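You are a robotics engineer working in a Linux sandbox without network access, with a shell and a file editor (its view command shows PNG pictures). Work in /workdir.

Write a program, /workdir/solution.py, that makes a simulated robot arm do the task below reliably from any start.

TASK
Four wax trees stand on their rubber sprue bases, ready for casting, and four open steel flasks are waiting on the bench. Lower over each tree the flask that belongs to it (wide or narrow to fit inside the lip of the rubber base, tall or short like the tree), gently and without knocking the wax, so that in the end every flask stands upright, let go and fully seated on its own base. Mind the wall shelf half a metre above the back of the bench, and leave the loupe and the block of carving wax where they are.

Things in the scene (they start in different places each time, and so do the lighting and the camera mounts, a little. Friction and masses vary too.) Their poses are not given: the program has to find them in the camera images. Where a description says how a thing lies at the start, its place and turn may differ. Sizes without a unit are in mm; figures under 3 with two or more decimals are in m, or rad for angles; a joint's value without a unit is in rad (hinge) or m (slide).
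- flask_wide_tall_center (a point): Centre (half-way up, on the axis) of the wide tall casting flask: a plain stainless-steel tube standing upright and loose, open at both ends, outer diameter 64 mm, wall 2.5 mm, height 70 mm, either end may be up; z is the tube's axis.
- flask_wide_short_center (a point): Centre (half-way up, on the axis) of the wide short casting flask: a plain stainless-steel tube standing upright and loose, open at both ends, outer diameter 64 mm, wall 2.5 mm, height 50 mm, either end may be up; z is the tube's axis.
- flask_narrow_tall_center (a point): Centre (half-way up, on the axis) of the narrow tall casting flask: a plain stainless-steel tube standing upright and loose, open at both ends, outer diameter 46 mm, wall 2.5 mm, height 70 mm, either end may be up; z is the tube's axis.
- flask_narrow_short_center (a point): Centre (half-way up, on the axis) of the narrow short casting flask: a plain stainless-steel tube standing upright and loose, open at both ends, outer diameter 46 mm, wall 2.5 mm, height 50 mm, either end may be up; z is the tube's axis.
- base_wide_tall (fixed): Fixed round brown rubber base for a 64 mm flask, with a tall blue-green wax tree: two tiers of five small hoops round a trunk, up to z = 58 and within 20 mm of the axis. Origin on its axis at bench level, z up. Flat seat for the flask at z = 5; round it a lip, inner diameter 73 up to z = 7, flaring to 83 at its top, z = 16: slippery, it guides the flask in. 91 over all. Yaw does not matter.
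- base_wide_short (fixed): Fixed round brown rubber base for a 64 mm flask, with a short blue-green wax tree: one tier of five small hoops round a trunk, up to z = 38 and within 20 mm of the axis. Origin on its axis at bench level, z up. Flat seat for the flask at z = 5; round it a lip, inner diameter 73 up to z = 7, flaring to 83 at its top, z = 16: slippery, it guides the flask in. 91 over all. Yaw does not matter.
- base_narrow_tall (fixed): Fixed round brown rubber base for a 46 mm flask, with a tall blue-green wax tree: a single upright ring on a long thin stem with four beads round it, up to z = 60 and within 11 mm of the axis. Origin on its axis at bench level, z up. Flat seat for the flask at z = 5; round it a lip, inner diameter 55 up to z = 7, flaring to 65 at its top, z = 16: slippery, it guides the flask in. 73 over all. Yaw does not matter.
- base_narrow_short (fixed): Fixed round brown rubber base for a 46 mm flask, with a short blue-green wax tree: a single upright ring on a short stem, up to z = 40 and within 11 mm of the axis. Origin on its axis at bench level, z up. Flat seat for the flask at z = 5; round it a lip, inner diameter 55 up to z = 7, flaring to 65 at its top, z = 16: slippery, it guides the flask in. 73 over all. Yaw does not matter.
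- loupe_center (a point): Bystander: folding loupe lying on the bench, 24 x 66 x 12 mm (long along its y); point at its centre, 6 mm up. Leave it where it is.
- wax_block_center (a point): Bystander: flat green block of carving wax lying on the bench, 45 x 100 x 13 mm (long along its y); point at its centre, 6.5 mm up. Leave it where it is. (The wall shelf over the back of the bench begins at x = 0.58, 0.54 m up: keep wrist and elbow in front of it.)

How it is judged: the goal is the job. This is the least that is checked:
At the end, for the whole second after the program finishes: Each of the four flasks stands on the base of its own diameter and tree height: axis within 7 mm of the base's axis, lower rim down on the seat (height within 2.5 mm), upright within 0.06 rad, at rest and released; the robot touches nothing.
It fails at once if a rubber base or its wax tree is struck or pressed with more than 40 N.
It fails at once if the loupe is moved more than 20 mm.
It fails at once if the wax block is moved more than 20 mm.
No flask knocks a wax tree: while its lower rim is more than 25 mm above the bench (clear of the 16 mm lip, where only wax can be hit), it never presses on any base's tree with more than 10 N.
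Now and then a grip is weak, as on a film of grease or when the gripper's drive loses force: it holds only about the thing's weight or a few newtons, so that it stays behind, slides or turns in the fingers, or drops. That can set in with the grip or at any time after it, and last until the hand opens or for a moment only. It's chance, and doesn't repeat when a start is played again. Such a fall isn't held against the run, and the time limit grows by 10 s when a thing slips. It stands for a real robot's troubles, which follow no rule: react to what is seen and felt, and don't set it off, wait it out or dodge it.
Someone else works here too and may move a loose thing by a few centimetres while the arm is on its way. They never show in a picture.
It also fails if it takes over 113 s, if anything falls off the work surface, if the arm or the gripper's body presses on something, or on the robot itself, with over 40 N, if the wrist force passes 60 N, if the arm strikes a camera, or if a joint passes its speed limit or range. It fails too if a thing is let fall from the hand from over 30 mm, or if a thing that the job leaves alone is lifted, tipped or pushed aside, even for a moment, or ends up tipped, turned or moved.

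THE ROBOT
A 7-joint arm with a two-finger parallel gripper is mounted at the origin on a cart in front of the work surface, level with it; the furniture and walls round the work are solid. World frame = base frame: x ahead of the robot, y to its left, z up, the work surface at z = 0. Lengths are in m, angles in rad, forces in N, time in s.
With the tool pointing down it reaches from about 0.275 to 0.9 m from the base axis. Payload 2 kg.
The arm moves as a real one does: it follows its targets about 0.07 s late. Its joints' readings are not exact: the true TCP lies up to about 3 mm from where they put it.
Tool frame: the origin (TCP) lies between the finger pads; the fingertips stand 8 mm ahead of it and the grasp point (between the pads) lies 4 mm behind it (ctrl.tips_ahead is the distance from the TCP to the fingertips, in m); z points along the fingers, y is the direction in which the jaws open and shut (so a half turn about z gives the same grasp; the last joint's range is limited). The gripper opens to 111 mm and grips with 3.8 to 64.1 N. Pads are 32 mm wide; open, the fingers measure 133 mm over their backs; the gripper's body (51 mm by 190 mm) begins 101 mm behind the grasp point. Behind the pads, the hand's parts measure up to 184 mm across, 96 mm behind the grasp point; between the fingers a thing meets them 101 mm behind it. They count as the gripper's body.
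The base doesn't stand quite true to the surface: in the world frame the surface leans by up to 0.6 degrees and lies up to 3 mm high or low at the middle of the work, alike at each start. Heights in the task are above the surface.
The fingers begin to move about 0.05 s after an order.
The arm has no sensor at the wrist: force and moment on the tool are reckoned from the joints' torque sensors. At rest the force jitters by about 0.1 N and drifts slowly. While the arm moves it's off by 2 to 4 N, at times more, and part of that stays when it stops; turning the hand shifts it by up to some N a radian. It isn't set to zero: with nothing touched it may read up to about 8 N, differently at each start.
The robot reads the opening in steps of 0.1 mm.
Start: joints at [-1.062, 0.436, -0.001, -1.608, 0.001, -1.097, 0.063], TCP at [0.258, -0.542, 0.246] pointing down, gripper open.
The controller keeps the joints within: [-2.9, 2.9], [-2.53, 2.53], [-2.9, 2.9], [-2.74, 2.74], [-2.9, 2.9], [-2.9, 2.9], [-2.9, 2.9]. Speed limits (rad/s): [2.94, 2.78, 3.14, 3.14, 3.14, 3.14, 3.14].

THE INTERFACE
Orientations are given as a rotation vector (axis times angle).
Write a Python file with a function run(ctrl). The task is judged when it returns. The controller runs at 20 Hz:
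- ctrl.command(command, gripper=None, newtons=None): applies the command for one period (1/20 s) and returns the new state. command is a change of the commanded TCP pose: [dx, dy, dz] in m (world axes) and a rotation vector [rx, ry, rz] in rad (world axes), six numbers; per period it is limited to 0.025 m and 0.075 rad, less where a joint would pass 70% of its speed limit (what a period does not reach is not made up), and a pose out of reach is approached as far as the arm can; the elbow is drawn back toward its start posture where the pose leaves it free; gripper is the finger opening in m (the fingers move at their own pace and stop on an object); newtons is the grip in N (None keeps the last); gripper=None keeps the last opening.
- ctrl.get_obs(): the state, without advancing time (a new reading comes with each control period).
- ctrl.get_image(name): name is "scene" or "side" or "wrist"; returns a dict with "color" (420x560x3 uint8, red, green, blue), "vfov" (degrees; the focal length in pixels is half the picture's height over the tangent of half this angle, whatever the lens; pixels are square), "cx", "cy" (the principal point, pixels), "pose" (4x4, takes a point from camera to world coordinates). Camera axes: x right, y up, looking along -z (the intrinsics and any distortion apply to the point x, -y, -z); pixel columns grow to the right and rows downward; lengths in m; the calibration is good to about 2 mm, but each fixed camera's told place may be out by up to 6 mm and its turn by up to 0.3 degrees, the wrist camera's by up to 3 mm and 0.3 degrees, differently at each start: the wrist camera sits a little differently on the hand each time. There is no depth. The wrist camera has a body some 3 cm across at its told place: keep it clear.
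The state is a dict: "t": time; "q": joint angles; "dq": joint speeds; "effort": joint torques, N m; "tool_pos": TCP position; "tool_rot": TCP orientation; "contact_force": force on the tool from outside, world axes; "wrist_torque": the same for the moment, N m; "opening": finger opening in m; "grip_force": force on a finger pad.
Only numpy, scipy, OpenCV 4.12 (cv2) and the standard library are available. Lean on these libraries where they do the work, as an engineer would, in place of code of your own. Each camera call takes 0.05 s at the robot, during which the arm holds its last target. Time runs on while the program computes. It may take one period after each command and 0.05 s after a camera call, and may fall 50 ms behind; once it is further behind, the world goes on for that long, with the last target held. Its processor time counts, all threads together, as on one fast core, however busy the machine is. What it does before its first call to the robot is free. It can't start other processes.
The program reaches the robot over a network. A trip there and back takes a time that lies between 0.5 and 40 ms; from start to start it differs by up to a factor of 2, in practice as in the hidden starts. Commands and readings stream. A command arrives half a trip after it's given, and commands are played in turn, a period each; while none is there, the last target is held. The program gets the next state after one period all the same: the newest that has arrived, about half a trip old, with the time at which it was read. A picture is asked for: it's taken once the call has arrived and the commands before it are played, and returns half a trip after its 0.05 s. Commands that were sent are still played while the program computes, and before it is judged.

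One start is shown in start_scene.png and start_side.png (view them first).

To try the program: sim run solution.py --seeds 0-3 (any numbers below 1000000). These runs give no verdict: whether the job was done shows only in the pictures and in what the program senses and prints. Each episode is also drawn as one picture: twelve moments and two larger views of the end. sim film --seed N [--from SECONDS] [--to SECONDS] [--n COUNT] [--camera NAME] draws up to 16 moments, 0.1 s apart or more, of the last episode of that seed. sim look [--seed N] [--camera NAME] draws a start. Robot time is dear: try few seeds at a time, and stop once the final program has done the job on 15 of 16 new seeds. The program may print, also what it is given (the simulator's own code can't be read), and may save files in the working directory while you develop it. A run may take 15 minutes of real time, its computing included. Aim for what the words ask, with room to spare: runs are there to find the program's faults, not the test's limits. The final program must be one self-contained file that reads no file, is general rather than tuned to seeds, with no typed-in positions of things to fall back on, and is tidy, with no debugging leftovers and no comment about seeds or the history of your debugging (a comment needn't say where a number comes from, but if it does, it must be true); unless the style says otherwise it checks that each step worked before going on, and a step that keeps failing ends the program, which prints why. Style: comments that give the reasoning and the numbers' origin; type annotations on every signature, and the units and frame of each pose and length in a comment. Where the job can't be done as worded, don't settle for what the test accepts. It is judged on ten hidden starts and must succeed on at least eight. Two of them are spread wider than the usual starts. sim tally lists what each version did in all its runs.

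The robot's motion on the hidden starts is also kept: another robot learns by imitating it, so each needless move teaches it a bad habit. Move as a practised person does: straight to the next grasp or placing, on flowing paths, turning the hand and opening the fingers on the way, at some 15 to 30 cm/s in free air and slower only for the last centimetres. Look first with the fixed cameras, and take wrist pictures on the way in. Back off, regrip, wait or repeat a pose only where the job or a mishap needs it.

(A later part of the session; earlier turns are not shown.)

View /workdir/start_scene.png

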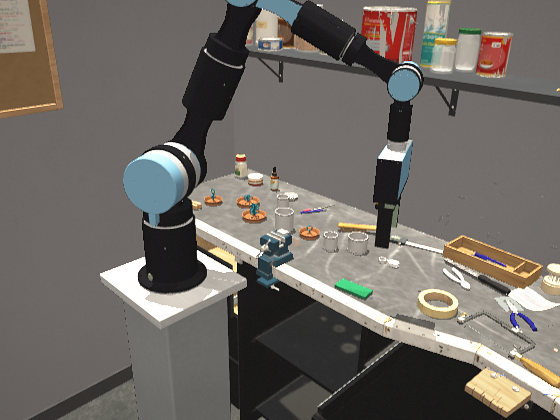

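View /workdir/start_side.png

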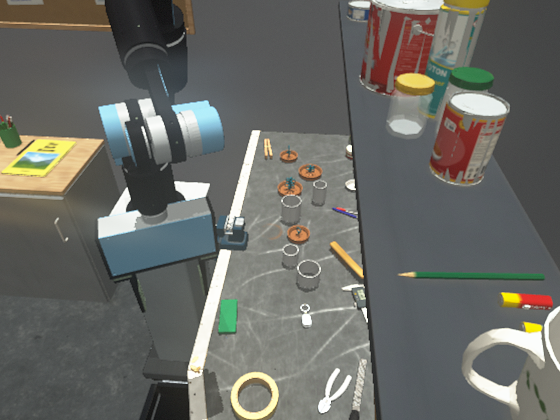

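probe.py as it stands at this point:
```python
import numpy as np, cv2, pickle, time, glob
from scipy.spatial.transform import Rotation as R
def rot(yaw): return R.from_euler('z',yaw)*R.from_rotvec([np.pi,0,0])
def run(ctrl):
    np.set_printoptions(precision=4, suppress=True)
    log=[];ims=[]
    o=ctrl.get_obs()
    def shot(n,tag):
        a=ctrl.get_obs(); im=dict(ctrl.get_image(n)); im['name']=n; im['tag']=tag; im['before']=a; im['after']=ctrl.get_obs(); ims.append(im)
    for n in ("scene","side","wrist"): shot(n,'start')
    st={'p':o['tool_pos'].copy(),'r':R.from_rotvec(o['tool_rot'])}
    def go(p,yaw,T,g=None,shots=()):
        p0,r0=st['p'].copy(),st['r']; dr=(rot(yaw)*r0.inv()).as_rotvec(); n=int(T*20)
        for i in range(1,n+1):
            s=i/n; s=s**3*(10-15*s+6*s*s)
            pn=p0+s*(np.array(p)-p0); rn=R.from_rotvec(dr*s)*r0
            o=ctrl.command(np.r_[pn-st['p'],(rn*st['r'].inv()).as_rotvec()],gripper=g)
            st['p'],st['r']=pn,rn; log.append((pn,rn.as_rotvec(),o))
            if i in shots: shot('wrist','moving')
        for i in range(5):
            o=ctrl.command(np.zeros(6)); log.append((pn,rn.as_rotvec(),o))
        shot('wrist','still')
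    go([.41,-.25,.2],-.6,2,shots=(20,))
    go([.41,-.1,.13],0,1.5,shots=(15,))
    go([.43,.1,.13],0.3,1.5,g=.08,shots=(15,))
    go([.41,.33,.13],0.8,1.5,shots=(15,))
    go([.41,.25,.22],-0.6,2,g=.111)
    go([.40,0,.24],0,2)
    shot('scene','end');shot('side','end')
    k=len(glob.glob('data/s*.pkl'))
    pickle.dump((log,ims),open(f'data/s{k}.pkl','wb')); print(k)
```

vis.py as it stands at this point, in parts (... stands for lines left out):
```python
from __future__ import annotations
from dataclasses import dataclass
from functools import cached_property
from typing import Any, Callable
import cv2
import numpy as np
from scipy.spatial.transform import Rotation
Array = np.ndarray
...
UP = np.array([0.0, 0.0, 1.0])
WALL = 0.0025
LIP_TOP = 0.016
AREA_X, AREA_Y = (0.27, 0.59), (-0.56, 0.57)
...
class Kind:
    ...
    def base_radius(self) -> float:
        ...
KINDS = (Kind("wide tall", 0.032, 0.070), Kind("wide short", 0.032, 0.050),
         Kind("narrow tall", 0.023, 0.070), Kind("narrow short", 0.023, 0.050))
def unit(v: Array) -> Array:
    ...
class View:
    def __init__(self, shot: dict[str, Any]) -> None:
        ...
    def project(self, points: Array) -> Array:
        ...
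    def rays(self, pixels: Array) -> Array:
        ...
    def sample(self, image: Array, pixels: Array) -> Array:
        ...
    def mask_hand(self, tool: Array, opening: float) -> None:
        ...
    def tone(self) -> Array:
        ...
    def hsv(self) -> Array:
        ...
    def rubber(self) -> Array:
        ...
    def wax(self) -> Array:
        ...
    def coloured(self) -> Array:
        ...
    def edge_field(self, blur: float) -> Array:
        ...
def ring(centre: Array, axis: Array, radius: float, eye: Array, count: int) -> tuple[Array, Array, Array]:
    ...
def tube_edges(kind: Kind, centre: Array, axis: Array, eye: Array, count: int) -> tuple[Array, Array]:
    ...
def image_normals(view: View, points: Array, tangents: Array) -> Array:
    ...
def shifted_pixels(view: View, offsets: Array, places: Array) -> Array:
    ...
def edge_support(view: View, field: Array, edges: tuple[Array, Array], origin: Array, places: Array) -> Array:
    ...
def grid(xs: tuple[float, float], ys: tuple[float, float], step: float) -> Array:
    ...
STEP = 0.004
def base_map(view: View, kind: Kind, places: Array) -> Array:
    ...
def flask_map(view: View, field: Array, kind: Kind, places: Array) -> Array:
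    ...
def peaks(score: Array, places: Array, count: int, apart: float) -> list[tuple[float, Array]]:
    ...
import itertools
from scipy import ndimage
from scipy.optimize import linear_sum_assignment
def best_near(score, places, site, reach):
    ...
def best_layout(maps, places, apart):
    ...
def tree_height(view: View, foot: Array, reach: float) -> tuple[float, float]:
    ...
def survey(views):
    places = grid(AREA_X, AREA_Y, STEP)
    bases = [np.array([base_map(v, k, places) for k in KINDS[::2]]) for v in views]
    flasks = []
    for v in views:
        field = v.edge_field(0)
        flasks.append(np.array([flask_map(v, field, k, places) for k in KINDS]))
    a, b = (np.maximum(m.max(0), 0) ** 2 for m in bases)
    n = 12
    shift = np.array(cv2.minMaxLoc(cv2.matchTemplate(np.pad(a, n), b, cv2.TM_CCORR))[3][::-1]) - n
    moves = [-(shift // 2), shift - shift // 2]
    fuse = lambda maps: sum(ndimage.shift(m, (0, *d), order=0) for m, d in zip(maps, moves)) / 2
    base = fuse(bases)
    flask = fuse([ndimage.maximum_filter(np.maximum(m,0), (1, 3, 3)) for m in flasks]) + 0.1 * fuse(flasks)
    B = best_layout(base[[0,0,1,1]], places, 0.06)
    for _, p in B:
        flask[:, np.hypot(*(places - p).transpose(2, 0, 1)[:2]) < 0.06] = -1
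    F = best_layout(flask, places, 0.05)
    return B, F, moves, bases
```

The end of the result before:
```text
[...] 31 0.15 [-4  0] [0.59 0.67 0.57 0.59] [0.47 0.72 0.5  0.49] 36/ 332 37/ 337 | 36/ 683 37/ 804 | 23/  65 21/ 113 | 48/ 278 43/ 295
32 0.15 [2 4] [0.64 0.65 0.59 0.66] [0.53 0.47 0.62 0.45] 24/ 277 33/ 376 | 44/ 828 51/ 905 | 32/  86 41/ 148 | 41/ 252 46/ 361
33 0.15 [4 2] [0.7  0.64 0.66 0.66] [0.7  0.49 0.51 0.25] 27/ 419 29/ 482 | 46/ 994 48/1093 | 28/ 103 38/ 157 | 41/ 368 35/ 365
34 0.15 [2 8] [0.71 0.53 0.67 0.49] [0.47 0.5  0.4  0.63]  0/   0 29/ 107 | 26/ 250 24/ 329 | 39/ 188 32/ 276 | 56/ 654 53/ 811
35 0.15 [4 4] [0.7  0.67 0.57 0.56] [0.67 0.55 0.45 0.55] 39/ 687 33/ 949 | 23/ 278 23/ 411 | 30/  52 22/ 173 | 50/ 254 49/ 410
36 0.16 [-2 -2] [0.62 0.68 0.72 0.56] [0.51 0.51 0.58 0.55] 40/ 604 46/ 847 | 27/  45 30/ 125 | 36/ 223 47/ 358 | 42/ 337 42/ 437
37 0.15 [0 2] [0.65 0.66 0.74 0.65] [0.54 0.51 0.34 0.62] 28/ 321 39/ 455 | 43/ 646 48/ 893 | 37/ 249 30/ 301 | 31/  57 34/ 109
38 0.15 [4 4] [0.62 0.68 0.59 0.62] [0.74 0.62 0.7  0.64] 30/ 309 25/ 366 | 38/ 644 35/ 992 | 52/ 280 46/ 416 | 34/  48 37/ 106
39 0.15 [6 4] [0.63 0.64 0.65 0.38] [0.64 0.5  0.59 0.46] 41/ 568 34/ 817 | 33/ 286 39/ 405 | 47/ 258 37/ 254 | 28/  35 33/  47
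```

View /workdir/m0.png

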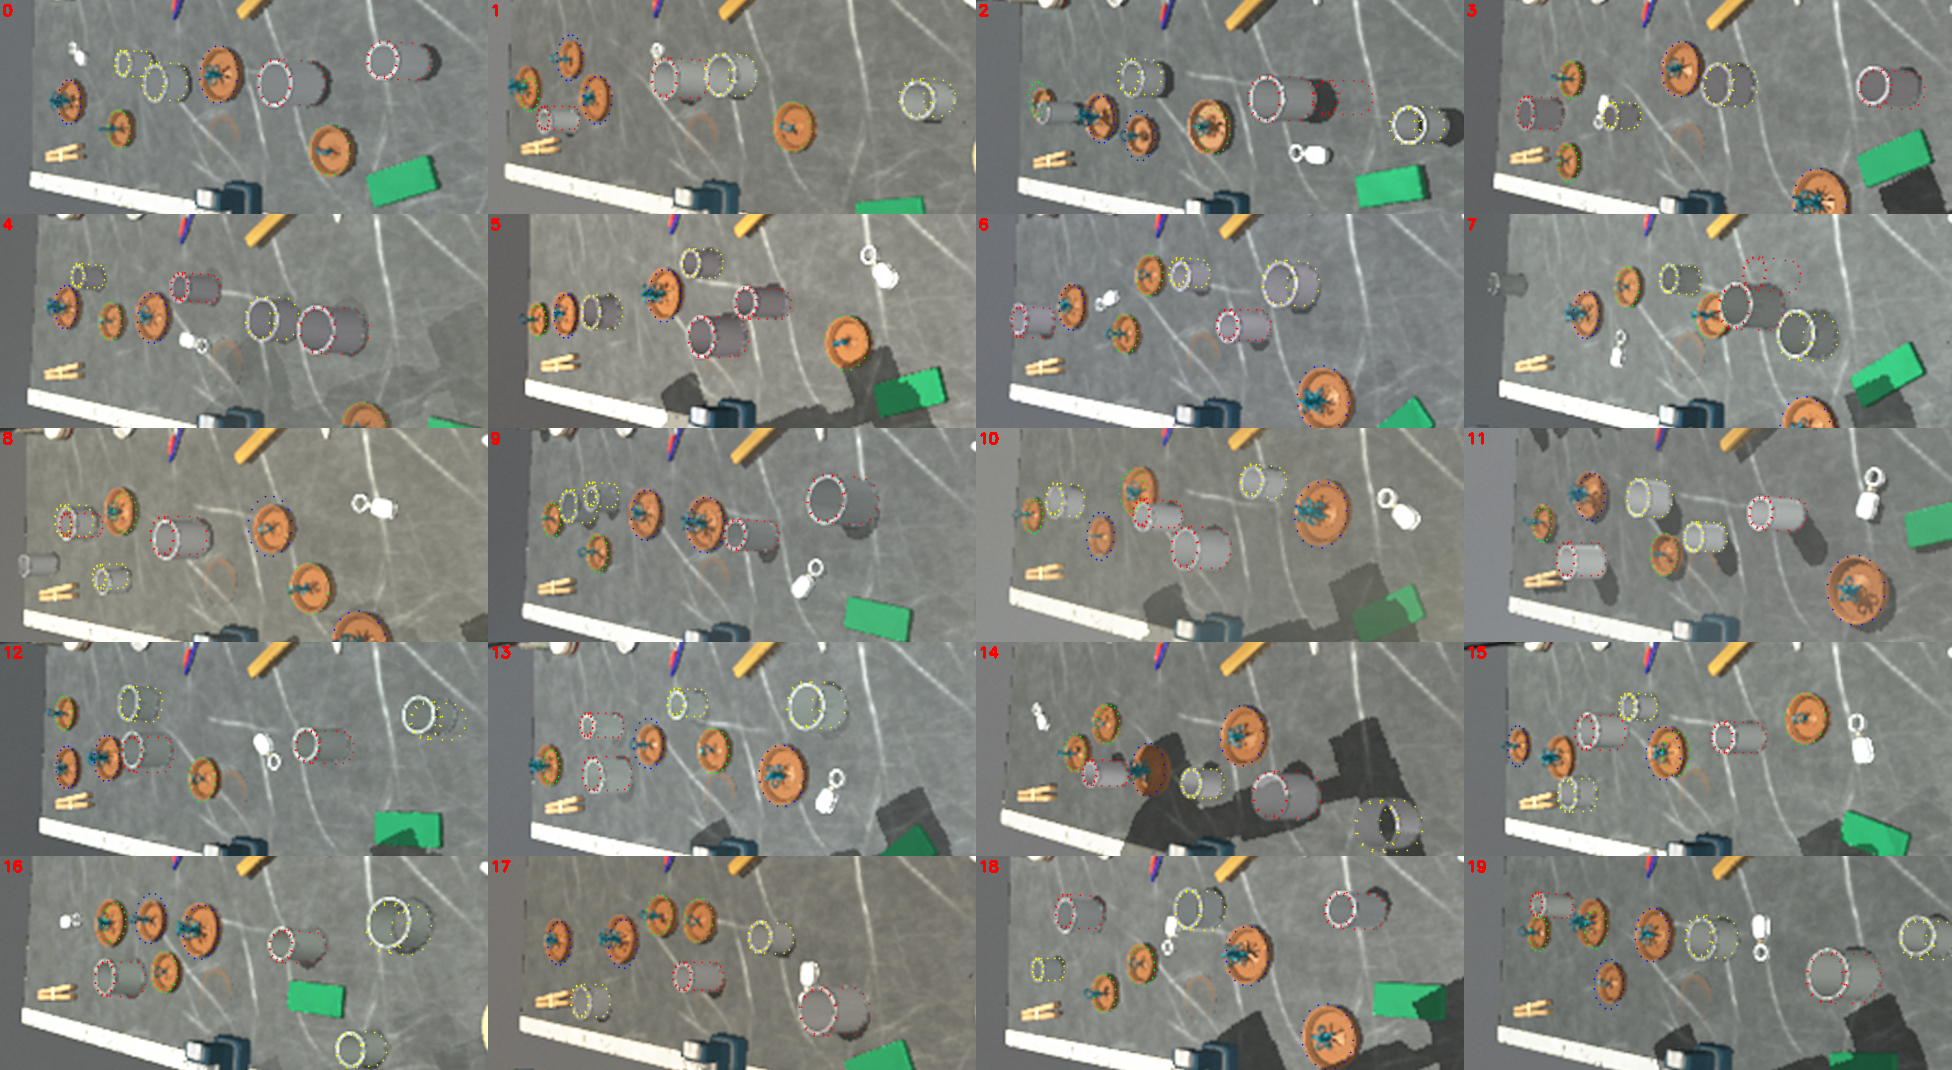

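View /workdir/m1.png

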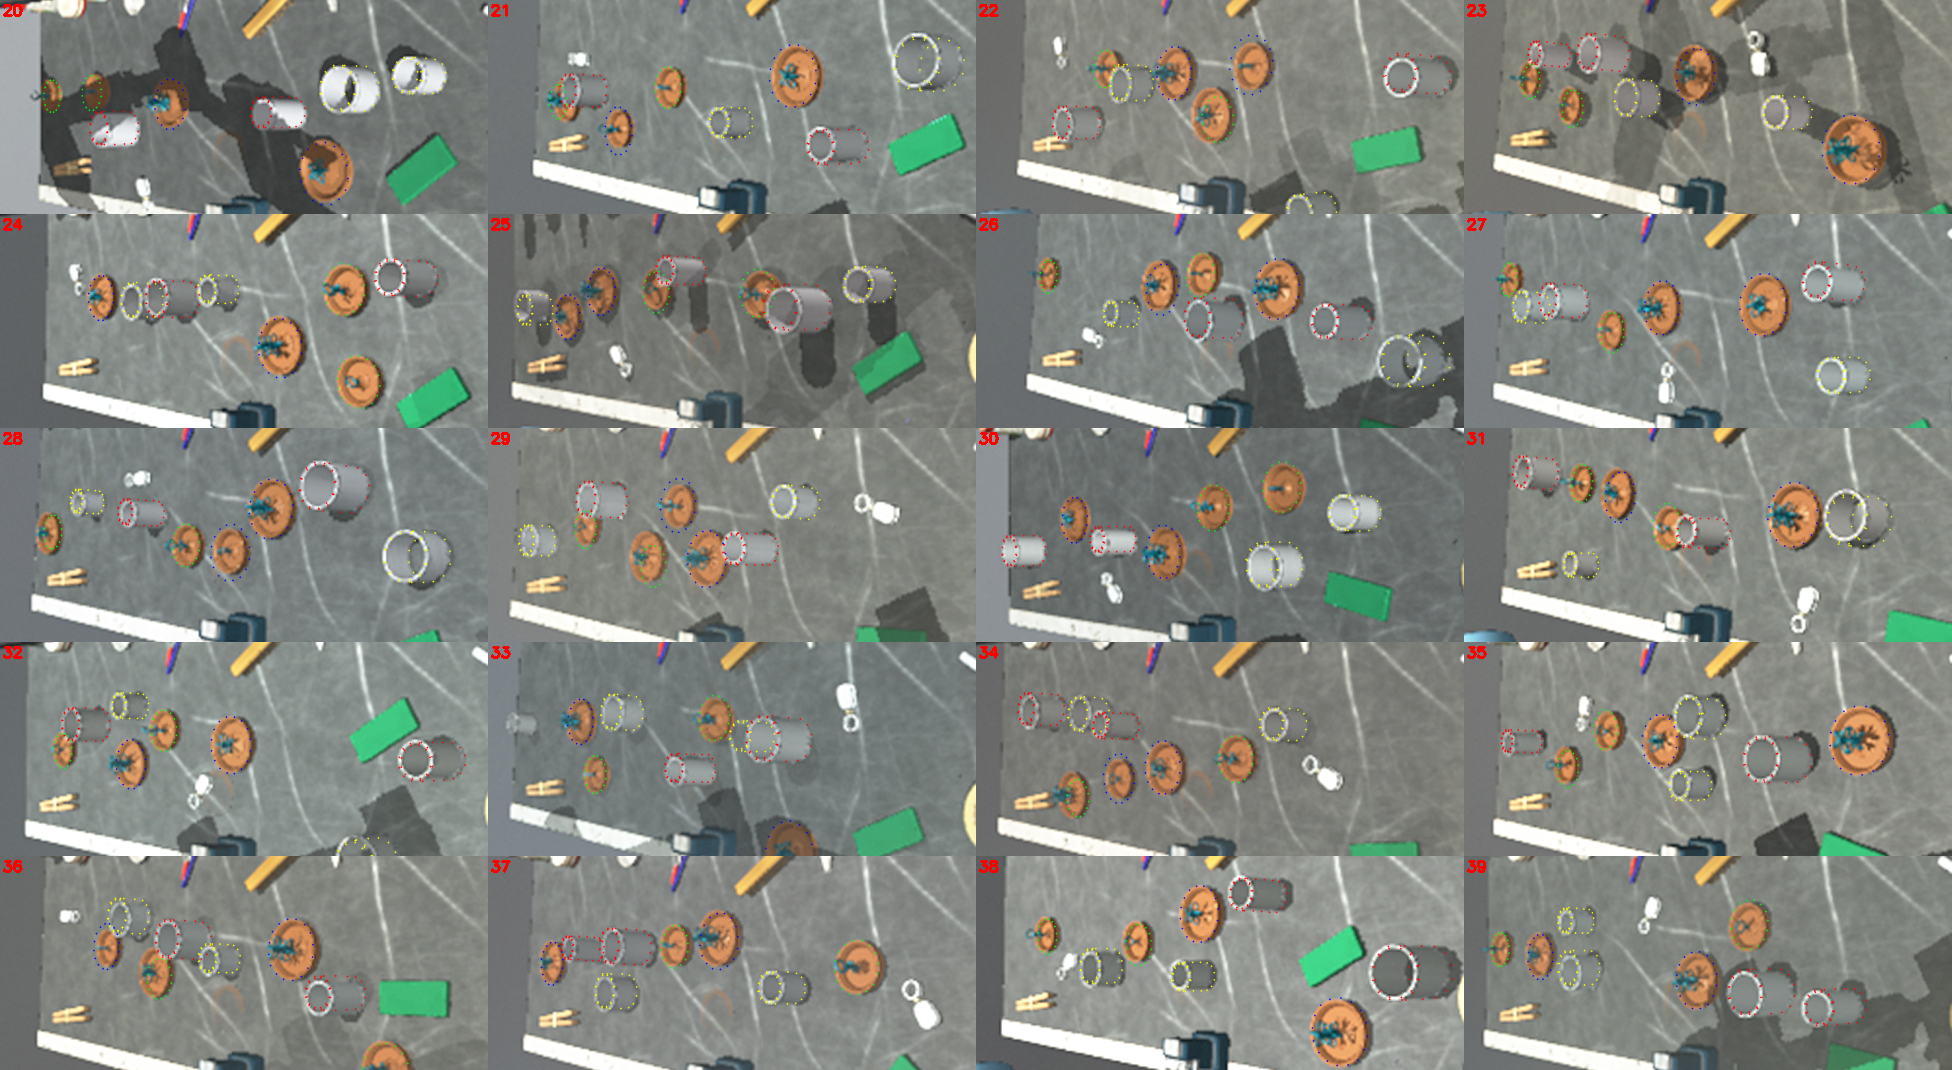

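```bash
cd /workdir; cat >> vis.py <<'E'

FOOT_INSET = 0.003
def base_outline(radius: float, foot: Array, eye: Array, count: int) -> tuple[Array, Array]:
    top, tangent, out = ring(foot + LIP_TOP * UP, UP, radius, eye, count)
    to_eye = eye - top
    near = (out * to_eye).sum(1) / to_eye[:, 2] * LIP_TOP > FOOT_INSET
    return np.where(near[:, None], foot + (radius - FOOT_INSET) * out, top), tangent

@dataclass
class Fit:
    centre: Array
    axis: Array
    score: float
    seen: float

PROFILE = np.arange(-9, 9.01, 0.5)
def fit_edges(view: View, image: Array, edges, centre, axis, shifts, turns=(), g0=0.03) -> Fit:
    points, tangents = edges
    pixels = view.project(points)
    seen = view.sample(view.clear, pixels[None])[0] > 0.99
    if seen.sum() < 12:
        return Fit(centre, axis, 0.0, 0.0)
    points, tangents, pixels = points[seen], tangents[seen], pixels[seen]
    normals = image_normals(view, points, tangents)
    profile = view.sample(image, pixels[:, None] + normals[:, None] * PROFILE[:, None])
    slope = (np.gradient(np.atleast_3d(profile), 0.5, axis=1) ** 2).mean(2)
    crest = (slope == ndimage.maximum_filter1d(slope, 3, axis=1)) * slope / (slope + g0 ** 2)
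    crest[:, [0, -1]] = 0
    motions = list(shifts) + [np.cross(turn, points - centre) for turn in turns]
    jac = np.stack([((view.project(points + 0.01 * m) - pixels) * normals).sum(1) * 100 for m in motions], 1)
    bell = lambda d: np.exp(-0.5 * (d / 0.7) ** 2)
    support = np.minimum(crest @ bell(PROFILE[:, None] - PROFILE), 1)
    trials = np.stack(np.meshgrid(*[np.linspace(-1, 1, 7)] * len(motions)), -1).reshape(-1, len(motions))
    cells = np.clip(np.rint((trials @ jac.T - PROFILE[0]) * 2).astype(int), 0, len(PROFILE) - 1)
    move = trials[support[np.arange(len(points)), cells].sum(1).argmax()]
    for _ in range(8):
        miss = PROFILE - (jac @ move)[:, None]
        weight = crest * bell(miss)
        move = move + np.linalg.solve((jac.T * weight.sum(1)) @ jac + np.eye(len(move)), jac.T @ (weight * miss).sum(1))
    turn = move[len(shifts):] @ np.reshape(turns, (-1, 3))
    return Fit(centre + move[:len(shifts)] @ np.array(shifts), Rotation.from_rotvec(turn).apply(axis),
               float(np.minimum(weight.sum(1), 1).mean()), float(seen.mean()))

def standing_shifts(view, point, reach):
    ray = view.eye - point
    return [np.array([reach, 0, 0]), np.array([0, reach, 0]), 0.006 * ray / ray[2]]

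def fit_flask(view, kind, foot):
    centre = foot + kind.height / 2 * UP
    for reach in (0.003, 0.001):
        fit = fit_edges(view, view.tone, tube_edges(kind, centre, UP, view.eye, 40), centre, UP, standing_shifts(view, centre + kind.height / 2 * UP, reach))
        centre = fit.centre
        if fit.score < 0.35: break
    return fit

def wrist_flasks(view):
    field = view.edge_field(1.5) * (1 - view.coloured)[..., None]
    places = grid(AREA_X, AREA_Y, 0.003).reshape(-1, 3) + 0.06 * UP
    places = places[view.sample(view.clear, view.project(places)[:len(places)//100*100].reshape(-1,100,2)).ravel().nonzero()[0]]
    out = []
    for kinds in (KINDS[:2], KINDS[2:]):
        middle = places.mean(0)
        score = edge_support(view, field, ring(middle, UP, kinds[0].radius - WALL / 2, view.eye, 20)[:2], middle, places)
        for s, p in peaks(score, places, 4, 0.02):
            if s < 0.15: continue
            fits = []
            for kind in kinds:
                top = view.eye + (p - view.eye) * (kind.height - view.eye[2]) / (p[2] - view.eye[2])
                fits.append((kind, fit_flask(view, kind, top - kind.height * UP), s))
            out.append(fits)
    return out

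def redness(view):
    t = view.tone
    return t[..., 0] - t[..., 2]

def fit_base(view, kind, foot):
    red = redness(view)
    for reach in (0.004, 0.001):
        fit = fit_edges(view, red, base_outline(kind.base_radius, foot, view.eye, 60), foot, UP, standing_shifts(view, foot, reach), g0=0.05)
        foot = fit.centre
    return fit

def base_score(view, kind, places):
    middle = places.mean(0)
    share = lambda im, r: view.sample(im, shifted_pixels(view, base_outline(r, middle, view.eye, 12)[0] - middle, places)).mean(1)
    R = kind.base_radius
    return 0.7 * share(view.rubber, R - 0.005) + 0.3 * share(np.maximum(view.rubber, view.wax), R / 2) - share(view.rubber, R + 0.005)

def base_map(view, kind, places):
    return np.vstack([base_score(view, kind, strip.reshape(-1, 3)).reshape(strip.shape[:2]) for strip in np.array_split(places, 10)])
E
sed -i 's|fuse = lambda maps: sum(ndimage.shift(m, (0, \*d), order=0) for m, d in zip(maps, moves)) / 2|def fuse(maps):\n        a, b = (ndimage.shift(m, (0, *d), order=0) for m, d in zip(maps, moves))\n        return 0.7 * np.maximum(a, b) + 0.3 * np.minimum(a, b)|' vis.py
cat > t2.py <<'E'
from vis import *
import vis
import pickle,time,sys
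np.set_printoptions(precision=1,suppress=True)
for k in (0,1):
  log,ims=pickle.load(open(f'data/s{k}.pkl','rb'))
  rows=[];brows=[]
  for j,i in enumerate([i for i in ims if i['name']=='wrist']):
    o=i['before'];T=np.eye(4);T[:3,:3]=Rotation.from_rotvec(o['tool_rot']).as_matrix();T[:3,3]=o['tool_pos']
    t=time.time();v=View(i);v.mask_hand(T,o['opening'])
    F=wrist_flasks(v);t=time.time()-t
    print(j,i['tag'],round(t,3),len(F))
    for fits in F:
        kd,f,s=max(fits,key=lambda x:x[1].score)
        rows.append((round(f.centre[1]*25),j,f"{i['tag']:7s}{kd.name:13s} {(f.centre-kd.height/2*UP)*1000} sc {f.score:.2f} seen {f.seen:.2f} prop {s:.2f} other {min(x[1].score for x in fits):.2f}"))
    P=grid(AREA_X,AREA_Y,STEP)
    for kd in KINDS[::2]:
      for s,p in peaks(base_map(v,kd,P),P,3,.05):
        if s>.55:
          f=fit_base(v,kd,p);brows.append((round(f.centre[1]*25),j,f"{i['tag']:7s}{kd.name:13s} {f.centre*1000} sc {f.score:.2f} seen {f.seen:.2f} prop {s:.2f} tree {tree_height(v,f.centre,kd.radius-.012)}"))
  for r in sorted(rows)+sorted(brows): print(*r)
E
OMP_NUM_THREADS=1 python3 t2.py
```

```text
0 start 0.038 8
1 moving 0.042 8
2 still 0.05 8
3 moving 0.042 8
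4 still 0.041 8
5 moving 0.043 8
6 still 0.04 8
7 moving 0.037 8
8 still 0.028 6
9 still 0.043 8
10 still 0.052 8
-12 0 start  narrow tall   [ 315.1 -475.6   -2.9] sc 0.21 seen 0.93 prop 0.21 other 0.19
-12 0 start  narrow tall   [ 482.5 -470.1    6.8] sc 0.27 seen 1.00 prop 0.35 other 0.27
-12 0 start  wide short    [ 324.1 -496.2    4. ] sc 0.22 seen 0.99 prop 0.24 other 0.20
-11 0 start  narrow tall   [ 519.  -436.4    5.2] sc 0.54 seen 1.00 prop 0.81 other 0.48
-11 0 start  wide short    [ 529.6 -421.6   -6.4] sc 0.32 seen 1.00 prop 0.36 other 0.26
-11 0 start  wide tall     [ 533.3 -436.2    1.7] sc 0.32 seen 0.93 prop 0.37 other 0.27
-11 1 moving narrow tall   [ 519.9 -437.1    3.2] sc 0.62 seen 1.00 prop 0.82 other 0.51
-11 1 moving wide tall     [ 530.6 -442.7   -4.2] sc 0.32 seen 1.00 prop 0.32 other 0.27
-11 2 still  narrow tall   [ 522.4 -441.    -5.7] sc 0.61 seen 0.61 prop 0.33 other 0.50
-10 1 moving wide tall     [ 558.4 -404.3   -1.4] sc 0.24 seen 1.00 prop 0.30 other 0.23
-8 0 start  narrow short  [ 466.5 -309.5   -0.3] sc 0.29 seen 0.67 prop 0.25 other 0.27
-7 0 start  wide short    [ 466.  -299.9    0.2] sc 0.35 seen 0.53 prop 0.27 other 0.29
-7 1 moving narrow short  [ 473.2 -287.5    3. ] sc 0.26 seen 1.00 prop 0.32 other 0.25
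-7 1 moving narrow tall   [ 496.4 -260.6    8.3] sc 0.33 seen 1.00 prop 0.36 other 0.27
-7 1 moving wide short    [ 476.6 -287.3    2.9] sc 0.28 seen 1.00 prop 0.37 other 0.28
-7 2 still  narrow short  [ 491.9 -266.7   -1.6] sc 0.36 seen 1.00 prop 0.45 other 0.34
-7 2 still  wide short    [ 344.8 -280.6   -6.5] sc 0.29 seen 1.00 prop 0.27 other 0.27
-7 4 still  narrow tall   [ 499.1 -264.6   -2.3] sc 0.25 seen 1.00 prop 0.33 other 0.23
-6 1 moving narrow tall   [ 480.4 -253.4    8.7] sc 0.32 seen 1.00 prop 0.37 other 0.28
-6 1 moving wide tall     [ 489.4 -255.     3. ] sc 0.66 seen 1.00 prop 0.82 other 0.42
-6 2 still  wide tall     [ 490.5 -256.3   -1. ] sc 0.69 seen 1.00 prop 0.76 other 0.52
-6 3 moving narrow tall   [ 487.5 -248.    -1.4] sc 0.32 seen 1.00 prop 0.46 other 0.31
-6 3 moving wide tall     [ 490.8 -257.2   -0.8] sc 0.63 seen 1.00 prop 0.85 other 0.46
-6 4 still  narrow tall   [ 483. -257.    7.] sc 0.25 seen 1.00 prop 0.28 other 0.23
-6 4 still  wide tall     [ 491.4 -259.2   -2. ] sc 0.65 seen 1.00 prop 0.77 other 0.55
-6 10 still  narrow tall   [ 483.3 -248.5   12.7] sc 0.27 seen 1.00 prop 0.34 other 0.24
-6 10 still  wide tall     [ 492.2 -257.1   -2. ] sc 0.62 seen 1.00 prop 0.83 other 0.55
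-5 3 moving wide tall     [ 448.6 -198.8    6.2] sc 0.28 seen 1.00 prop 0.32 other 0.26
-2 4 still  wide tall     [433.5 -93.9  -5.7] sc 0.31 seen 1.00 prop 0.26 other 0.30
0 2 still  narrow tall   [479.1 -14.5  -2. ] sc 0.34 seen 0.90 prop 0.35 other 0.31
0 2 still  wide tall     [482.    3.7 -20.7] sc 0.37 seen 0.66 prop 0.31 other 0.34
0 3 moving narrow short  [486.8  -3.2   2.5] sc 0.30 seen 1.00 prop 0.35 other 0.30
0 3 moving wide short    [482.6  12.4  -5.4] sc 0.29 seen 1.00 prop 0.30 other 0.27
0 4 still  narrow short  [488.8  13.7  10.4] sc 0.32 seen 1.00 prop 0.36 other 0.31
0 4 still  wide short    [490.8  16.2   5.1] sc 0.28 seen 1.00 prop 0.24 other 0.25
0 6 still  narrow tall   [462.4   0.4   0.9] sc 0.30 seen 0.84 prop 0.21 other 0.25
0 9 still  narrow tall   [381.9 -13.2   5.2] sc 0.25 seen 1.00 prop 0.23 other 0.21
1 2 still  narrow tall   [491.9  28.9   4.5] sc 0.48 seen 0.67 prop 0.32 other 0.45
1 2 still  wide short    [485.7  44.6   6.5] sc 0.68 seen 0.56 prop 0.39 other 0.50
1 3 moving narrow short  [486.2  35.6   0.5] sc 0.29 seen 1.00 prop 0.31 other 0.26
1 3 moving narrow tall   [485.5  33.8   7. ] sc 0.34 seen 0.97 prop 0.34 other 0.28
1 3 moving wide short    [486.4  45.8   4.1] sc 0.70 seen 1.00 prop 0.81 other 0.46
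1 4 still  wide short    [487.1  45.3   2.4] sc 0.72 seen 1.00 prop 0.80 other 0.51
1 5 moving narrow short  [491.8  52.3   5.1] sc 0.31 seen 1.00 prop 0.27 other 0.28
1 5 moving narrow tall   [487.1  31.2  10.5] sc 0.37 seen 1.00 prop 0.58 other 0.34
1 5 moving wide short    [487.8  44.7   2. ] sc 0.69 seen 1.00 prop 0.79 other 0.45
1 6 still  narrow short  [489.9  55.5  11.4] sc 0.36 seen 1.00 prop 0.42 other 0.34
1 6 still  wide short    [488.5  44.5   0.5] sc 0.65 seen 1.00 prop 0.77 other 0.56
1 7 moving narrow short  [480.6  48.    5.5] sc 0.26 seen 1.00 prop 0.22 other 0.26
1 7 moving narrow tall   [495.4  57.1  -0.2] sc 0.26 seen 1.00 prop 0.32 other 0.24
1 7 moving wide short    [489.3  43.4  -1. ] sc 0.61 seen 1.00 prop 0.75 other 0.47
1 9 still  narrow short  [484.3  53.1  -0.5] sc 0.26 seen 1.00 prop 0.34 other 0.25
1 9 still  wide short    [490.2  45.4  -3.3] sc 0.64 seen 0.97 prop 0.73 other 0.44
1 10 still  narrow short  [485.5  37.3  17.2] sc 0.41 seen 1.00 prop 0.59 other 0.40
1 10 still  wide short    [487.7  46.9  -0.1] sc 0.68 seen 1.00 prop 0.81 other 0.54
2 4 still  narrow short  [517.1  99.3   0.3] sc 0.31 seen 1.00 prop 0.31 other 0.28
2 7 moving wide short    [488.3  66.4  -4.5] sc 0.24 seen 1.00 prop 0.21 other 0.23
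3 5 moving narrow short  [516.7 115.2  -3.6] sc 0.31 seen 1.00 prop 0.28 other 0.26
3 5 moving narrow short  [521.5 139.2   2.6] sc 0.68 seen 1.00 prop 0.79 other 0.45
3 5 moving wide short    [522.4 126.6   6.9] sc 0.24 seen 1.00 prop 0.30 other 0.23
3 6 still  narrow short  [522.7 138.8  -1. ] sc 0.64 seen 1.00 prop 0.81 other 0.45
3 6 still  wide short    [513.5 136.8  -4.1] sc 0.23 seen 1.00 prop 0.26 other 0.21
3 6 still  wide short    [529.3 136.6  -3.2] sc 0.26 seen 1.00 prop 0.24 other 0.24
3 7 moving narrow short  [523.5 137.3  -1.9] sc 0.67 seen 1.00 prop 0.82 other 0.44
3 8 still  narrow short  [525.9 132.   -6. ] sc 0.62 seen 0.78 prop 0.56 other 0.57
3 8 still  wide short    [520.7 122.2  -4.7] sc 0.31 seen 0.62 prop 0.21 other 0.28
3 9 still  wide short    [530.5 132.9  -2.6] sc 0.32 seen 1.00 prop 0.23 other 0.28
3 10 still  narrow short  [515.3 121.9  -5.3] sc 0.39 seen 1.00 prop 0.42 other 0.34
3 10 still  wide short    [517.6 135.9  -6.5] sc 0.28 seen 1.00 prop 0.36 other 0.26
4 5 moving wide short    [407.8 172.1  -8.7] sc 0.35 seen 1.00 prop 0.32 other 0.31
4 5 moving wide short    [516.6 150.4  -5. ] sc 0.24 seen 1.00 prop 0.23 other 0.21
4 6 still  narrow short  [419.6 179.4   3.9] sc 0.30 seen 0.88 prop 0.23 other 0.25
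4 7 moving wide short    [527.5 149.2   7.3] sc 0.23 seen 1.00 prop 0.23 other 0.22
4 9 still  narrow short  [524.1 140.6  -1.6] sc 0.64 seen 1.00 prop 0.83 other 0.47
4 9 still  wide short    [524.6 150.7   1.1] sc 0.25 seen 1.00 prop 0.24 other 0.21
4 10 still  narrow short  [521.3 141.1   1.7] sc 0.69 seen 1.00 prop 0.83 other 0.52
4 10 still  wide short    [405.7 178.6  -1.5] sc 0.45 seen 1.00 prop 0.32 other 0.38
5 7 moving narrow tall   [381.9 184.7  -5.3] sc 0.30 seen 0.95 prop 0.23 other 0.26
6 8 still  narrow tall   [463.9 258.5   9.6] sc 0.30 seen 0.53 prop 0.27 other 0.30
6 9 still  narrow short  [463.  234.4   6. ] sc 0.28 seen 1.00 prop 0.26 other 0.28
6 9 still  wide short    [456.3 235.2   7.2] sc 0.29 seen 1.00 prop 0.25 other 0.28
8 6 still  wide short    [452.3 330.7   5.8] sc 0.32 seen 0.72 prop 0.23 other 0.30
9 7 moving wide short    [458.4 353.5  -0.1] sc 0.29 seen 1.00 prop 0.23 other 0.28
9 8 still  narrow tall   [548.  371.4   6.1] sc 0.23 seen 1.00 prop 0.21 other 0.22
12 8 still  wide tall     [351.4 492.5   6.6] sc 0.14 seen 1.00 prop 0.17 other 0.14
13 8 still  narrow short  [324.8 516.7  -3.6] sc 0.17 seen 1.00 prop 0.19 other 0.16
-8 1 moving narrow tall   [ 396.8 -312.     1.9] sc 0.88 seen 0.73 prop 0.77 tree (0.0, 0.0)
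-8 2 still  narrow tall   [ 396.5 -313.3   -5.1] sc 0.83 seen 1.00 prop 1.00 tree (np.float64(0.026466255745450668), np.float64(95.13741193303177))
-8 2 still  wide tall     [ 401.1 -321.3   -8. ] sc 0.17 seen 1.00 prop 0.56 tree (np.float64(0.02977685347542139), np.float64(96.3838320760435))
-8 3 moving narrow tall   [ 397.1 -315.1   -6.5] sc 0.83 seen 1.00 prop 1.00 tree (np.float64(0.02825121904993271), np.float64(86.57854810544255))
-8 3 moving wide tall     [ 387.2 -314.5  -17.8] sc 0.19 seen 0.88 prop 0.57 tree (np.float64(0.026525504677854788), np.float64(92.22666726926607))
-8 4 still  narrow tall   [ 397.1 -317.7   -5.6] sc 0.90 seen 1.00 prop 1.00 tree (np.float64(0.025239844679587994), np.float64(146.81126230587063))
-8 4 still  wide tall     [ 387.3 -321.3  -17. ] sc 0.14 seen 1.00 prop 0.56 tree (np.float64(0.02925717678415396), np.float64(156.7338584859315))
-8 10 still  narrow tall   [ 398.  -318.9   -9.2] sc 0.89 seen 1.00 prop 1.00 tree (np.float64(0.025594601826583487), np.float64(168.44978797144614))
-2 2 still  wide tall     [503.  -75.9   2.9] sc 0.86 seen 0.88 prop 1.00 tree (np.float64(0.02670182361871095), np.float64(494.14977123951167))
-2 3 moving wide tall     [503.4 -77.    2.8] sc 0.87 seen 1.00 prop 1.00 tree (np.float64(0.026324806710782214), np.float64(463.2183576977467))
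-2 4 still  wide tall     [503.8 -77.8   0.8] sc 0.87 seen 1.00 prop 1.00 tree (np.float64(0.024634378559802262), np.float64(349.10380008044643))
-2 5 moving wide tall     [504.7 -78.4  -1.5] sc 0.88 seen 1.00 prop 1.00 tree (np.float64(0.026248481980453858), np.float64(455.21255781633147))
-2 6 still  wide tall     [505.4 -80.3  -3.1] sc 0.88 seen 1.00 prop 1.00 tree (np.float64(0.025193177849202834), np.float64(744.5349297346803))
-2 7 moving narrow tall   [504.1 -60.   11.2] sc 0.46 seen 0.42 prop 0.66 tree (np.float64(0.023489836900378265), np.float64(380.09502414611177))
-2 10 still  wide tall     [504.7 -76.6  -1.7] sc 0.90 seen 1.00 prop 1.00 tree (np.float64(0.027394052022442963), np.float64(388.38946029916633))
5 5 moving narrow tall   [398.3 202.1   1.3] sc 0.81 seen 1.00 prop 0.96 tree (np.float64(0.03717339931382779), np.float64(485.33599567930077))
5 5 moving wide tall     [390.4 218.4 -13.1] sc 0.16 seen 1.00 prop 0.56 tree (np.float64(0.029484778528599136), np.float64(542.5415386090943))
5 6 still  narrow tall   [399.2 200.5   1.1] sc 0.88 seen 0.75 prop 1.00 tree (np.float64(0.03486636040707442), np.float64(275.37183077110893))
5 6 still  wide tall     [390.3 197.4  -1.1] sc 0.20 seen 0.67 prop 0.59 tree (np.float64(0.026154514213164837), np.float64(281.5491602450929))
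5 7 moving narrow tall   [399.9 199.7  -1. ] sc 0.82 seen 1.00 prop 1.00 tree (np.float64(0.035620946130481654), np.float64(259.916614609602))
5 7 moving wide tall     [394.9 191.1  -4.4] sc 0.17 seen 1.00 prop 0.59 tree (np.float64(0.012924952702151988), np.float64(268.48605064962084))
5 9 still  narrow tall   [400.4 202.4  -3. ] sc 0.84 seen 1.00 prop 1.00 tree (np.float64(0.03568606885731801), np.float64(209.89966694724555))
5 9 still  wide tall     [394.4 194.4 -17. ] sc 0.18 seen 1.00 prop 0.57 tree (np.float64(0.007899634131247533), np.float64(225.25380730418283))
5 10 still  narrow tall   [398.3 202.8   2.2] sc 0.87 seen 1.00 prop 1.00 tree (np.float64(0.0366647604839073), np.float64(249.7744661510571))
5 10 still  wide tall     [404.7 210.7 -11.4] sc 0.20 seen 1.00 prop 0.58 tree (np.float64(0.03815450100309726), np.float64(265.4534928507023))
10 7 moving wide tall     [446.6 384.1   2. ] sc 0.86 seen 1.00 prop 0.99 tree (np.float64(0.03634535163069527), np.float64(1291.3561913827978))
10 8 still  wide tall     [447.8 382.8   0.7] sc 0.89 seen 1.00 prop 1.00 tree (np.float64(0.016140450190345407), np.float64(590.0343310778256))
10 9 still  wide tall     [447.3 385.8   3.3] sc 0.85 seen 0.68 prop 0.70 tree (0.0, 0.0)
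0 start 0.031 8
1 moving 0.04 8
2 still 0.042 8
3 moving 0.036 8
4 still 0.035 8
5 moving 0.034 8
6 still 0.036 8
7 moving 0.034 8
8 still 0.033 8
9 still 0.041 8
10 still 0.045 8
-13 0 start  narrow tall   [ 282.5 -508.2    1.9] sc 0.25 seen 1.00 prop 0.25 other 0.22
-13 0 start  wide tall     [ 270.5 -505.6    6.1] sc 0.27 seen 1.00 prop 0.24 other 0.26
-13 1 moving wide short    [ 274.5 -503.7   -0.8] sc 0.38 seen 1.00 prop 0.29 other 0.36
-12 0 start  narrow short  [ 332.4 -460.5    3.1] sc 0.35 seen 0.70 prop 0.28 other 0.33
-12 0 start  narrow tall   [ 483.3 -487.9   -9.4] sc 0.31 seen 1.00 prop 0.27 other 0.31
-12 0 start  narrow tall   [ 511.5 -473.1    2.7] sc 0.68 seen 1.00 prop 0.85 other 0.44
-12 0 start  wide tall     [ 517.8 -463.2   -1.3] sc 0.30 seen 1.00 prop 0.32 other 0.28
-12 1 moving narrow tall   [ 513.2 -474.1   -0.6] sc 0.68 seen 1.00 prop 0.83 other 0.61
-12 1 moving wide short    [ 516.3 -481.4   -4.6] sc 0.25 seen 1.00 prop 0.30 other 0.25
-11 0 start  wide tall     [ 284.1 -442.5   -1.2] sc 0.33 seen 0.98 prop 0.25 other 0.31
-11 0 start  wide tall     [ 536.3 -432.9    9.4] sc 0.26 seen 0.81 prop 0.26 other 0.24
-11 1 moving narrow short  [ 320.9 -449.3   -6.8] sc 0.33 seen 1.00 prop 0.33 other 0.32
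-11 2 still  narrow tall   [ 346.1 -422.9    1.4] sc 0.22 seen 1.00 prop 0.22 other 0.20
-10 3 moving narrow tall   [ 274.2 -386.    -5.6] sc 0.27 seen 0.98 prop 0.26 other 0.25
-8 1 moving wide short    [ 330.8 -323.6    2.2] sc 0.35 seen 1.00 prop 0.28 other 0.34
-7 2 still  wide tall     [ 402.4 -299.8   -1.5] sc 0.29 seen 1.00 prop 0.20 other 0.28
-5 1 moving narrow short  [ 509.2 -190.5   -3.4] sc 0.35 seen 1.00 prop 0.23 other 0.31
-5 1 moving narrow tall   [ 509.6 -191.2   -2.1] sc 0.35 seen 1.00 prop 0.39 other 0.30
-5 1 moving wide short    [ 503.9 -185.5    5. ] sc 0.68 seen 1.00 prop 0.79 other 0.58
-5 2 still  narrow short  [ 501.2 -194.2    6.2] sc 0.37 seen 1.00 prop 0.46 other 0.36
-5 2 still  narrow tall   [ 339.3 -218.5   -6.1] sc 0.19 seen 1.00 prop 0.23 other 0.19
-5 2 still  wide short    [ 386.5 -182.5    5. ] sc 0.27 seen 1.00 prop 0.25 other 0.25
-5 2 still  wide short    [ 474.2 -192.5    9.2] sc 0.31 seen 1.00 prop 0.21 other 0.28
-5 2 still  wide short    [ 505.7 -184.8    1. ] sc 0.63 seen 1.00 prop 0.67 other 0.46
-5 3 moving narrow tall   [ 508.8 -183.9    7.3] sc 0.24 seen 1.00 prop 0.37 other 0.23
-5 3 moving wide short    [ 505.7 -185.6    2.8] sc 0.62 seen 1.00 prop 0.73 other 0.47
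-5 4 still  wide short    [ 506.4 -186.2   -0.1] sc 0.60 seen 1.00 prop 0.73 other 0.38
-5 5 moving wide short    [ 506.8 -187.5   -1.5] sc 0.60 seen 1.00 prop 0.74 other 0.38
-5 10 still  wide short    [ 506.5 -184.5    0.2] sc 0.62 seen 1.00 prop 0.75 other 0.42
-4 2 still  narrow tall   [ 485.6 -147.2    5.6] sc 0.27 seen 0.87 prop 0.24 other 0.26
-4 4 still  narrow tall   [ 500.8 -171.8   -6.8] sc 0.31 seen 1.00 prop 0.47 other 0.31
-4 4 still  wide tall     [ 448.9 -171.4    5.5] sc 0.27 seen 0.94 prop 0.23 other 0.23
-4 5 moving narrow tall   [ 509.1 -173.5    5.4] sc 0.33 seen 1.00 prop 0.31 other 0.25
-4 5 moving wide tall     [ 448.3 -157.     4.8] sc 0.21 seen 1.00 prop 0.25 other 0.18
-4 10 still  narrow short  [ 504.4 -171.4    9.7] sc 0.32 seen 1.00 prop 0.35 other 0.29
-3 3 moving wide short    [ 464.5 -120.5    5.3] sc 0.29 seen 1.00 prop 0.28 other 0.28
-3 3 moving wide tall     [ 386.9 -130.6    0.9] sc 0.26 seen 1.00 prop 0.30 other 0.26
-2 4 still  narrow tall   [390.  -66.    3.9] sc 0.26 seen 1.00 prop 0.28 other 0.25
-1 4 still  narrow short  [457.8 -24.8   6.2] sc 0.29 seen 1.00 prop 0.31 other 0.29
-1 4 still  wide short    [381.8 -55.2  -1.8] sc 0.30 seen 0.88 prop 0.23 other 0.26
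-1 5 moving narrow short  [383.3 -54.2   5.6] sc 0.22 seen 0.88 prop 0.20 other 0.21
0 5 moving narrow short  [457.4  -8.6  -6.2] sc 0.26 seen 1.00 prop 0.21 other 0.25
0 9 still  narrow tall   [383.1 -12.1   7.7] sc 0.25 seen 1.00 prop 0.24 other 0.22
0 10 still  narrow short  [385.    8.8   4. ] sc 0.27 seen 1.00 prop 0.29 other 0.25
0 10 still  narrow tall   [345.9 -18.9  12.7] sc 0.24 seen 1.00 prop 0.26 other 0.22
1 3 moving narrow short  [443.4  39.2   2. ] sc 0.37 seen 1.00 prop 0.33 other 0.29
1 10 still  wide tall     [346.1  32.3  -0.1] sc 0.28 seen 1.00 prop 0.39 other 0.28
2 3 moving narrow short  [439.   76.9   2.8] sc 0.61 seen 1.00 prop 0.79 other 0.46
2 3 moving wide short    [443.1  87.1   1.4] sc 0.35 seen 0.85 prop 0.30 other 0.29
2 4 still  narrow short  [439.8  75.2   4. ] sc 0.61 seen 1.00 prop 0.77 other 0.41
2 4 still  wide short    [440.7  61.2   6.3] sc 0.25 seen 1.00 prop 0.27 other 0.23
2 5 moving narrow short  [439.7  76.8   0.3] sc 0.69 seen 1.00 prop 0.65 other 0.42
2 5 moving wide short    [443.4  64.7   7.6] sc 0.28 seen 1.00 prop 0.28 other 0.27
2 6 still  narrow short  [440.2  75.6   0.9] sc 0.71 seen 1.00 prop 0.60 other 0.44
2 6 still  wide short    [451.9  79.7   0.2] sc 0.32 seen 1.00 prop 0.29 other 0.30
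2 9 still  narrow short  [441.7  75.1  -3. ] sc 0.70 seen 1.00 prop 0.78 other 0.47
2 9 still  wide short    [446.5  79.4 -10.9] sc 0.32 seen 1.00 prop 0.32 other 0.25
2 10 still  narrow short  [439.7  77.8   0.1] sc 0.70 seen 1.00 prop 0.64 other 0.57
2 10 still  wide short    [450.4  75.2   5.7] sc 0.35 seen 1.00 prop 0.35 other 0.30
3 6 still  narrow short  [446.1 118.    1.2] sc 0.30 seen 1.00 prop 0.23 other 0.28
4 7 moving narrow short  [464.  170.1   2.1] sc 0.25 seen 1.00 prop 0.24 other 0.25
5 7 moving wide short    [370.3 192.9 -11. ] sc 0.30 seen 0.85 prop 0.25 other 0.28
5 9 still  wide short    [401.  199.3  -7.6] sc 0.31 seen 1.00 prop 0.24 other 0.31
6 5 moving wide short    [363.8 221.5  -2.3] sc 0.34 seen 0.75 prop 0.29 other 0.30
6 6 still  narrow short  [369.5 233.   -7.4] sc 0.30 seen 1.00 prop 0.22 other 0.29
6 6 still  wide short    [357.8 243.3 -15.7] sc 0.42 seen 1.00 prop 0.30 other 0.32
6 6 still  wide tall     [502.8 239.4  -5.2] sc 0.42 seen 1.00 prop 0.23 other 0.37
6 7 moving narrow tall   [499.8 254.8   3.3] sc 0.36 seen 1.00 prop 0.25 other 0.34
7 6 still  narrow tall   [439.2 295.7   9.8] sc 0.32 seen 1.00 prop 0.24 other 0.27
7 8 still  wide short    [357.8 298.2  -4.7] sc 0.27 seen 0.76 prop 0.22 other 0.26
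8 6 still  wide short    [427.8 324.4  -4.5] sc 0.30 seen 0.82 prop 0.25 other 0.28
8 8 still  narrow tall   [415.6 300.9  11.6] sc 0.22 seen 0.96 prop 0.18 other 0.16
8 8 still  narrow tall   [456.1 315.5  -4.7] sc 0.25 seen 0.96 prop 0.26 other 0.25
8 9 still  narrow short  [387.5 303.8   5.7] sc 0.36 seen 1.00 prop 0.29 other 0.33
8 9 still  narrow tall   [426.2 322.4   6.6] sc 0.35 seen 0.91 prop 0.24 other 0.33
8 9 still  wide short    [422.9 338.5  -3.2] sc 0.42 seen 0.78 prop 0.27 other 0.38
8 10 still  wide short    [420.3 330.4 -17.8] sc 0.37 seen 0.82 prop 0.34 other 0.36
9 7 moving narrow short  [401.6 365.4   5. ] sc 0.27 seen 1.00 prop 0.32 other 0.26
9 7 moving narrow tall   [427.9 344.5   5.7] sc 0.31 seen 1.00 prop 0.25 other 0.22
9 7 moving wide short    [343.3 350.9  -1.5] sc 0.28 seen 1.00 prop 0.22 other 0.26
9 7 moving wide short    [424.2 340.1  -8.8] sc 0.31 seen 1.00 prop 0.23 other 0.27
9 7 moving wide tall     [416.8 351.3   3.2] sc 0.66 seen 1.00 prop 0.80 other 0.55
9 8 still  narrow tall   [424.9 356.8  -1. ] sc 0.40 seen 1.00 prop 0.52 other 0.32
9 8 still  wide tall     [417.3 350.9   1.9] sc 0.67 seen 1.00 prop 0.53 other 0.42
9 9 still  wide tall     [417.6 352.2   2.7] sc 0.67 seen 0.60 prop 0.33 other 0.48
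10 8 still  narrow short  [386.4 394.3  -1.4] sc 0.25 seen 1.00 prop 0.20 other 0.25
10 8 still  wide tall     [295.  405.7   6.8] sc 0.21 seen 0.80 prop 0.18 other 0.16
11 8 still  wide short    [337.3 427.9  -6.5] sc 0.25 seen 1.00 prop 0.16 other 0.22
-9 1 moving wide tall     [ 350.8 -362.    -0.3] sc 0.82 seen 1.00 prop 0.99 tree (np.float64(0.036974469779479324), np.float64(571.7460359038279))
-9 2 still  narrow tall   [ 352.7 -366.7   15. ] sc 0.26 seen 1.00 prop 0.62 tree (np.float64(0.018551193990194226), np.float64(496.47777738611626))
-9 2 still  wide tall     [ 351.8 -363.    -0. ] sc 0.85 seen 0.87 prop 0.91 tree (np.float64(0.03403614353580951), np.float64(673.4844490110628))
-9 3 moving narrow tall   [ 358.8 -365.2  -11.6] sc 0.32 seen 1.00 prop 0.58 tree (np.float64(0.045599960534751204), np.float64(669.8023119607266))
-9 3 moving wide tall     [ 351.4 -363.8   -1.7] sc 0.86 seen 1.00 prop 0.99 tree (np.float64(0.03595045021609295), np.float64(1068.792424733975))
-9 4 still  narrow tall   [ 359.9 -355.7    1.6] sc 0.40 seen 0.83 prop 0.88 tree (np.float64(0.03488031168955268), np.float64(785.4715526654014))
-9 4 still  wide tall     [ 351.3 -365.8   -3.5] sc 0.87 seen 0.45 prop 0.65 tree (np.float64(0.028906169642628134), np.float64(1083.0590838477638))
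-9 10 still  narrow tall   [ 364.6 -344.    15.9] sc 0.42 seen 0.75 prop 0.71 tree (np.float64(0.028568012646396315), np.float64(544.1455147957166))
-9 10 still  wide tall     [ 352.2 -365.2   -4.4] sc 0.87 seen 0.68 prop 0.81 tree (np.float64(0.026223869641254633), np.float64(837.4105537476378))
-2 4 still  wide tall     [529.5 -60.1   2.4] sc 0.87 seen 1.00 prop 0.70 tree (np.float64(0.02482174666702566), np.float64(440.4396215312696))
-2 5 moving wide tall     [530.  -60.    1.5] sc 0.86 seen 1.00 prop 0.77 tree (np.float64(0.024633866135325273), np.float64(456.08624340394795))
-2 6 still  wide tall     [530.6 -61.2  -1. ] sc 0.88 seen 1.00 prop 1.00 tree (np.float64(0.024595076323684545), np.float64(627.8708355816527))
-2 7 moving wide tall     [531.1 -61.7  -0.9] sc 0.88 seen 0.55 prop 0.59 tree (np.float64(0.016155231194797032), np.float64(410.4316761409345))
-1 2 still  wide tall     [529.  -58.8   2.7] sc 0.87 seen 1.00 prop 0.98 tree (np.float64(0.02344053094188825), np.float64(520.2692761207455))
-1 3 moving narrow tall   [531.2 -51.5   5.4] sc 0.22 seen 1.00 prop 0.61 tree (np.float64(0.008112013447611546), np.float64(332.76240594485995))
-1 3 moving wide tall     [529.1 -59.8   3.2] sc 0.87 seen 1.00 prop 0.94 tree (np.float64(0.02282908983176852), np.float64(475.2591056070368))
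-1 7 moving narrow tall   [526.  -40.4  14.7] sc 0.34 seen 0.62 prop 0.63 tree (np.float64(0.022245650897940002), np.float64(316.02449777777144))
-1 10 still  wide tall     [529.8 -58.6   1.9] sc 0.87 seen 1.00 prop 0.78 tree (np.float64(0.025890084782289952), np.float64(368.44782476423796))
6 5 moving narrow tall   [341.  259.1   1.4] sc 0.85 seen 0.53 prop 0.58 tree (np.float64(0.012123465484839944), np.float64(29.225326471937368))
6 6 still  narrow tall   [341.6 257.6   1.9] sc 0.86 seen 1.00 prop 1.00 tree (np.float64(0.025596026549741673), np.float64(132.08618057260458))
6 7 moving narrow tall   [343.  256.5   4.3] sc 0.87 seen 0.50 prop 0.55 tree (0.0, 0.0)
6 8 still  wide tall     [503.1 250.5 -19.5] sc 0.24 seen 0.80 prop 0.57 tree (np.float64(0.034495147258074774), np.float64(314.7427539936672))
6 9 still  narrow tall   [343.1 257.6  -0. ] sc 0.81 seen 1.00 prop 1.00 tree (np.float64(0.02709583144876347), np.float64(47.0694808907467))
6 9 still  wide tall     [511.3 258.8 -19.9] sc 0.18 seen 1.00 prop 0.59 tree (np.float64(0.050293826938916944), np.float64(203.21507283144496))
7 6 still  narrow tall   [505.  263.5   2. ] sc 0.84 seen 1.00 prop 0.88 tree (np.float64(0.0349837324297043), np.float64(379.0066211290673))
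7 6 still  wide tall     [332.9 264.3  -0.8] sc 0.21 seen 0.78 prop 0.59 tree (np.float64(0.014010047607612073), np.float64(137.96991211490874))
7 6 still  wide tall     [508.9 279.2  -3.3] sc 0.17 seen 1.00 prop 0.57 tree (np.float64(0.010287588734881371), np.float64(404.72773890242433))
7 7 moving narrow tall   [505.4 262.7   2.5] sc 0.85 seen 1.00 prop 0.70 tree (np.float64(0.03205613388097553), np.float64(224.93006709885287))
7 8 still  narrow tall   [506.2 261.7  -0.2] sc 0.83 seen 1.00 prop 1.00 tree (np.float64(0.034558139298125484), np.float64(279.0445994877954))
7 9 still  narrow tall   [506.3 263.6   1.7] sc 0.83 seen 1.00 prop 1.00 tree (np.float64(0.030518828041367473), np.float64(183.74604811106417))
7 9 still  wide tall     [338.6 267.8 -16.3] sc 0.19 seen 1.00 prop 0.57 tree (np.float64(0.020451020042546827), np.float64(51.08319239893481))
7 10 still  narrow tall   [340.7 260.    1.1] sc 0.86 seen 1.00 prop 1.00 tree (np.float64(0.026835755457331825), np.float64(81.09813940285468))
7 10 still  narrow tall   [504.6 266.2   1.3] sc 0.86 seen 1.00 prop 1.00 tree (np.float64(0.036296847599238465), np.float64(390.5587609628832))
7 10 still  wide tall     [338.2 278.9 -18. ] sc 0.19 seen 1.00 prop 0.58 tree (np.float64(0.019917595419195022), np.float64(89.50846676984966))
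```

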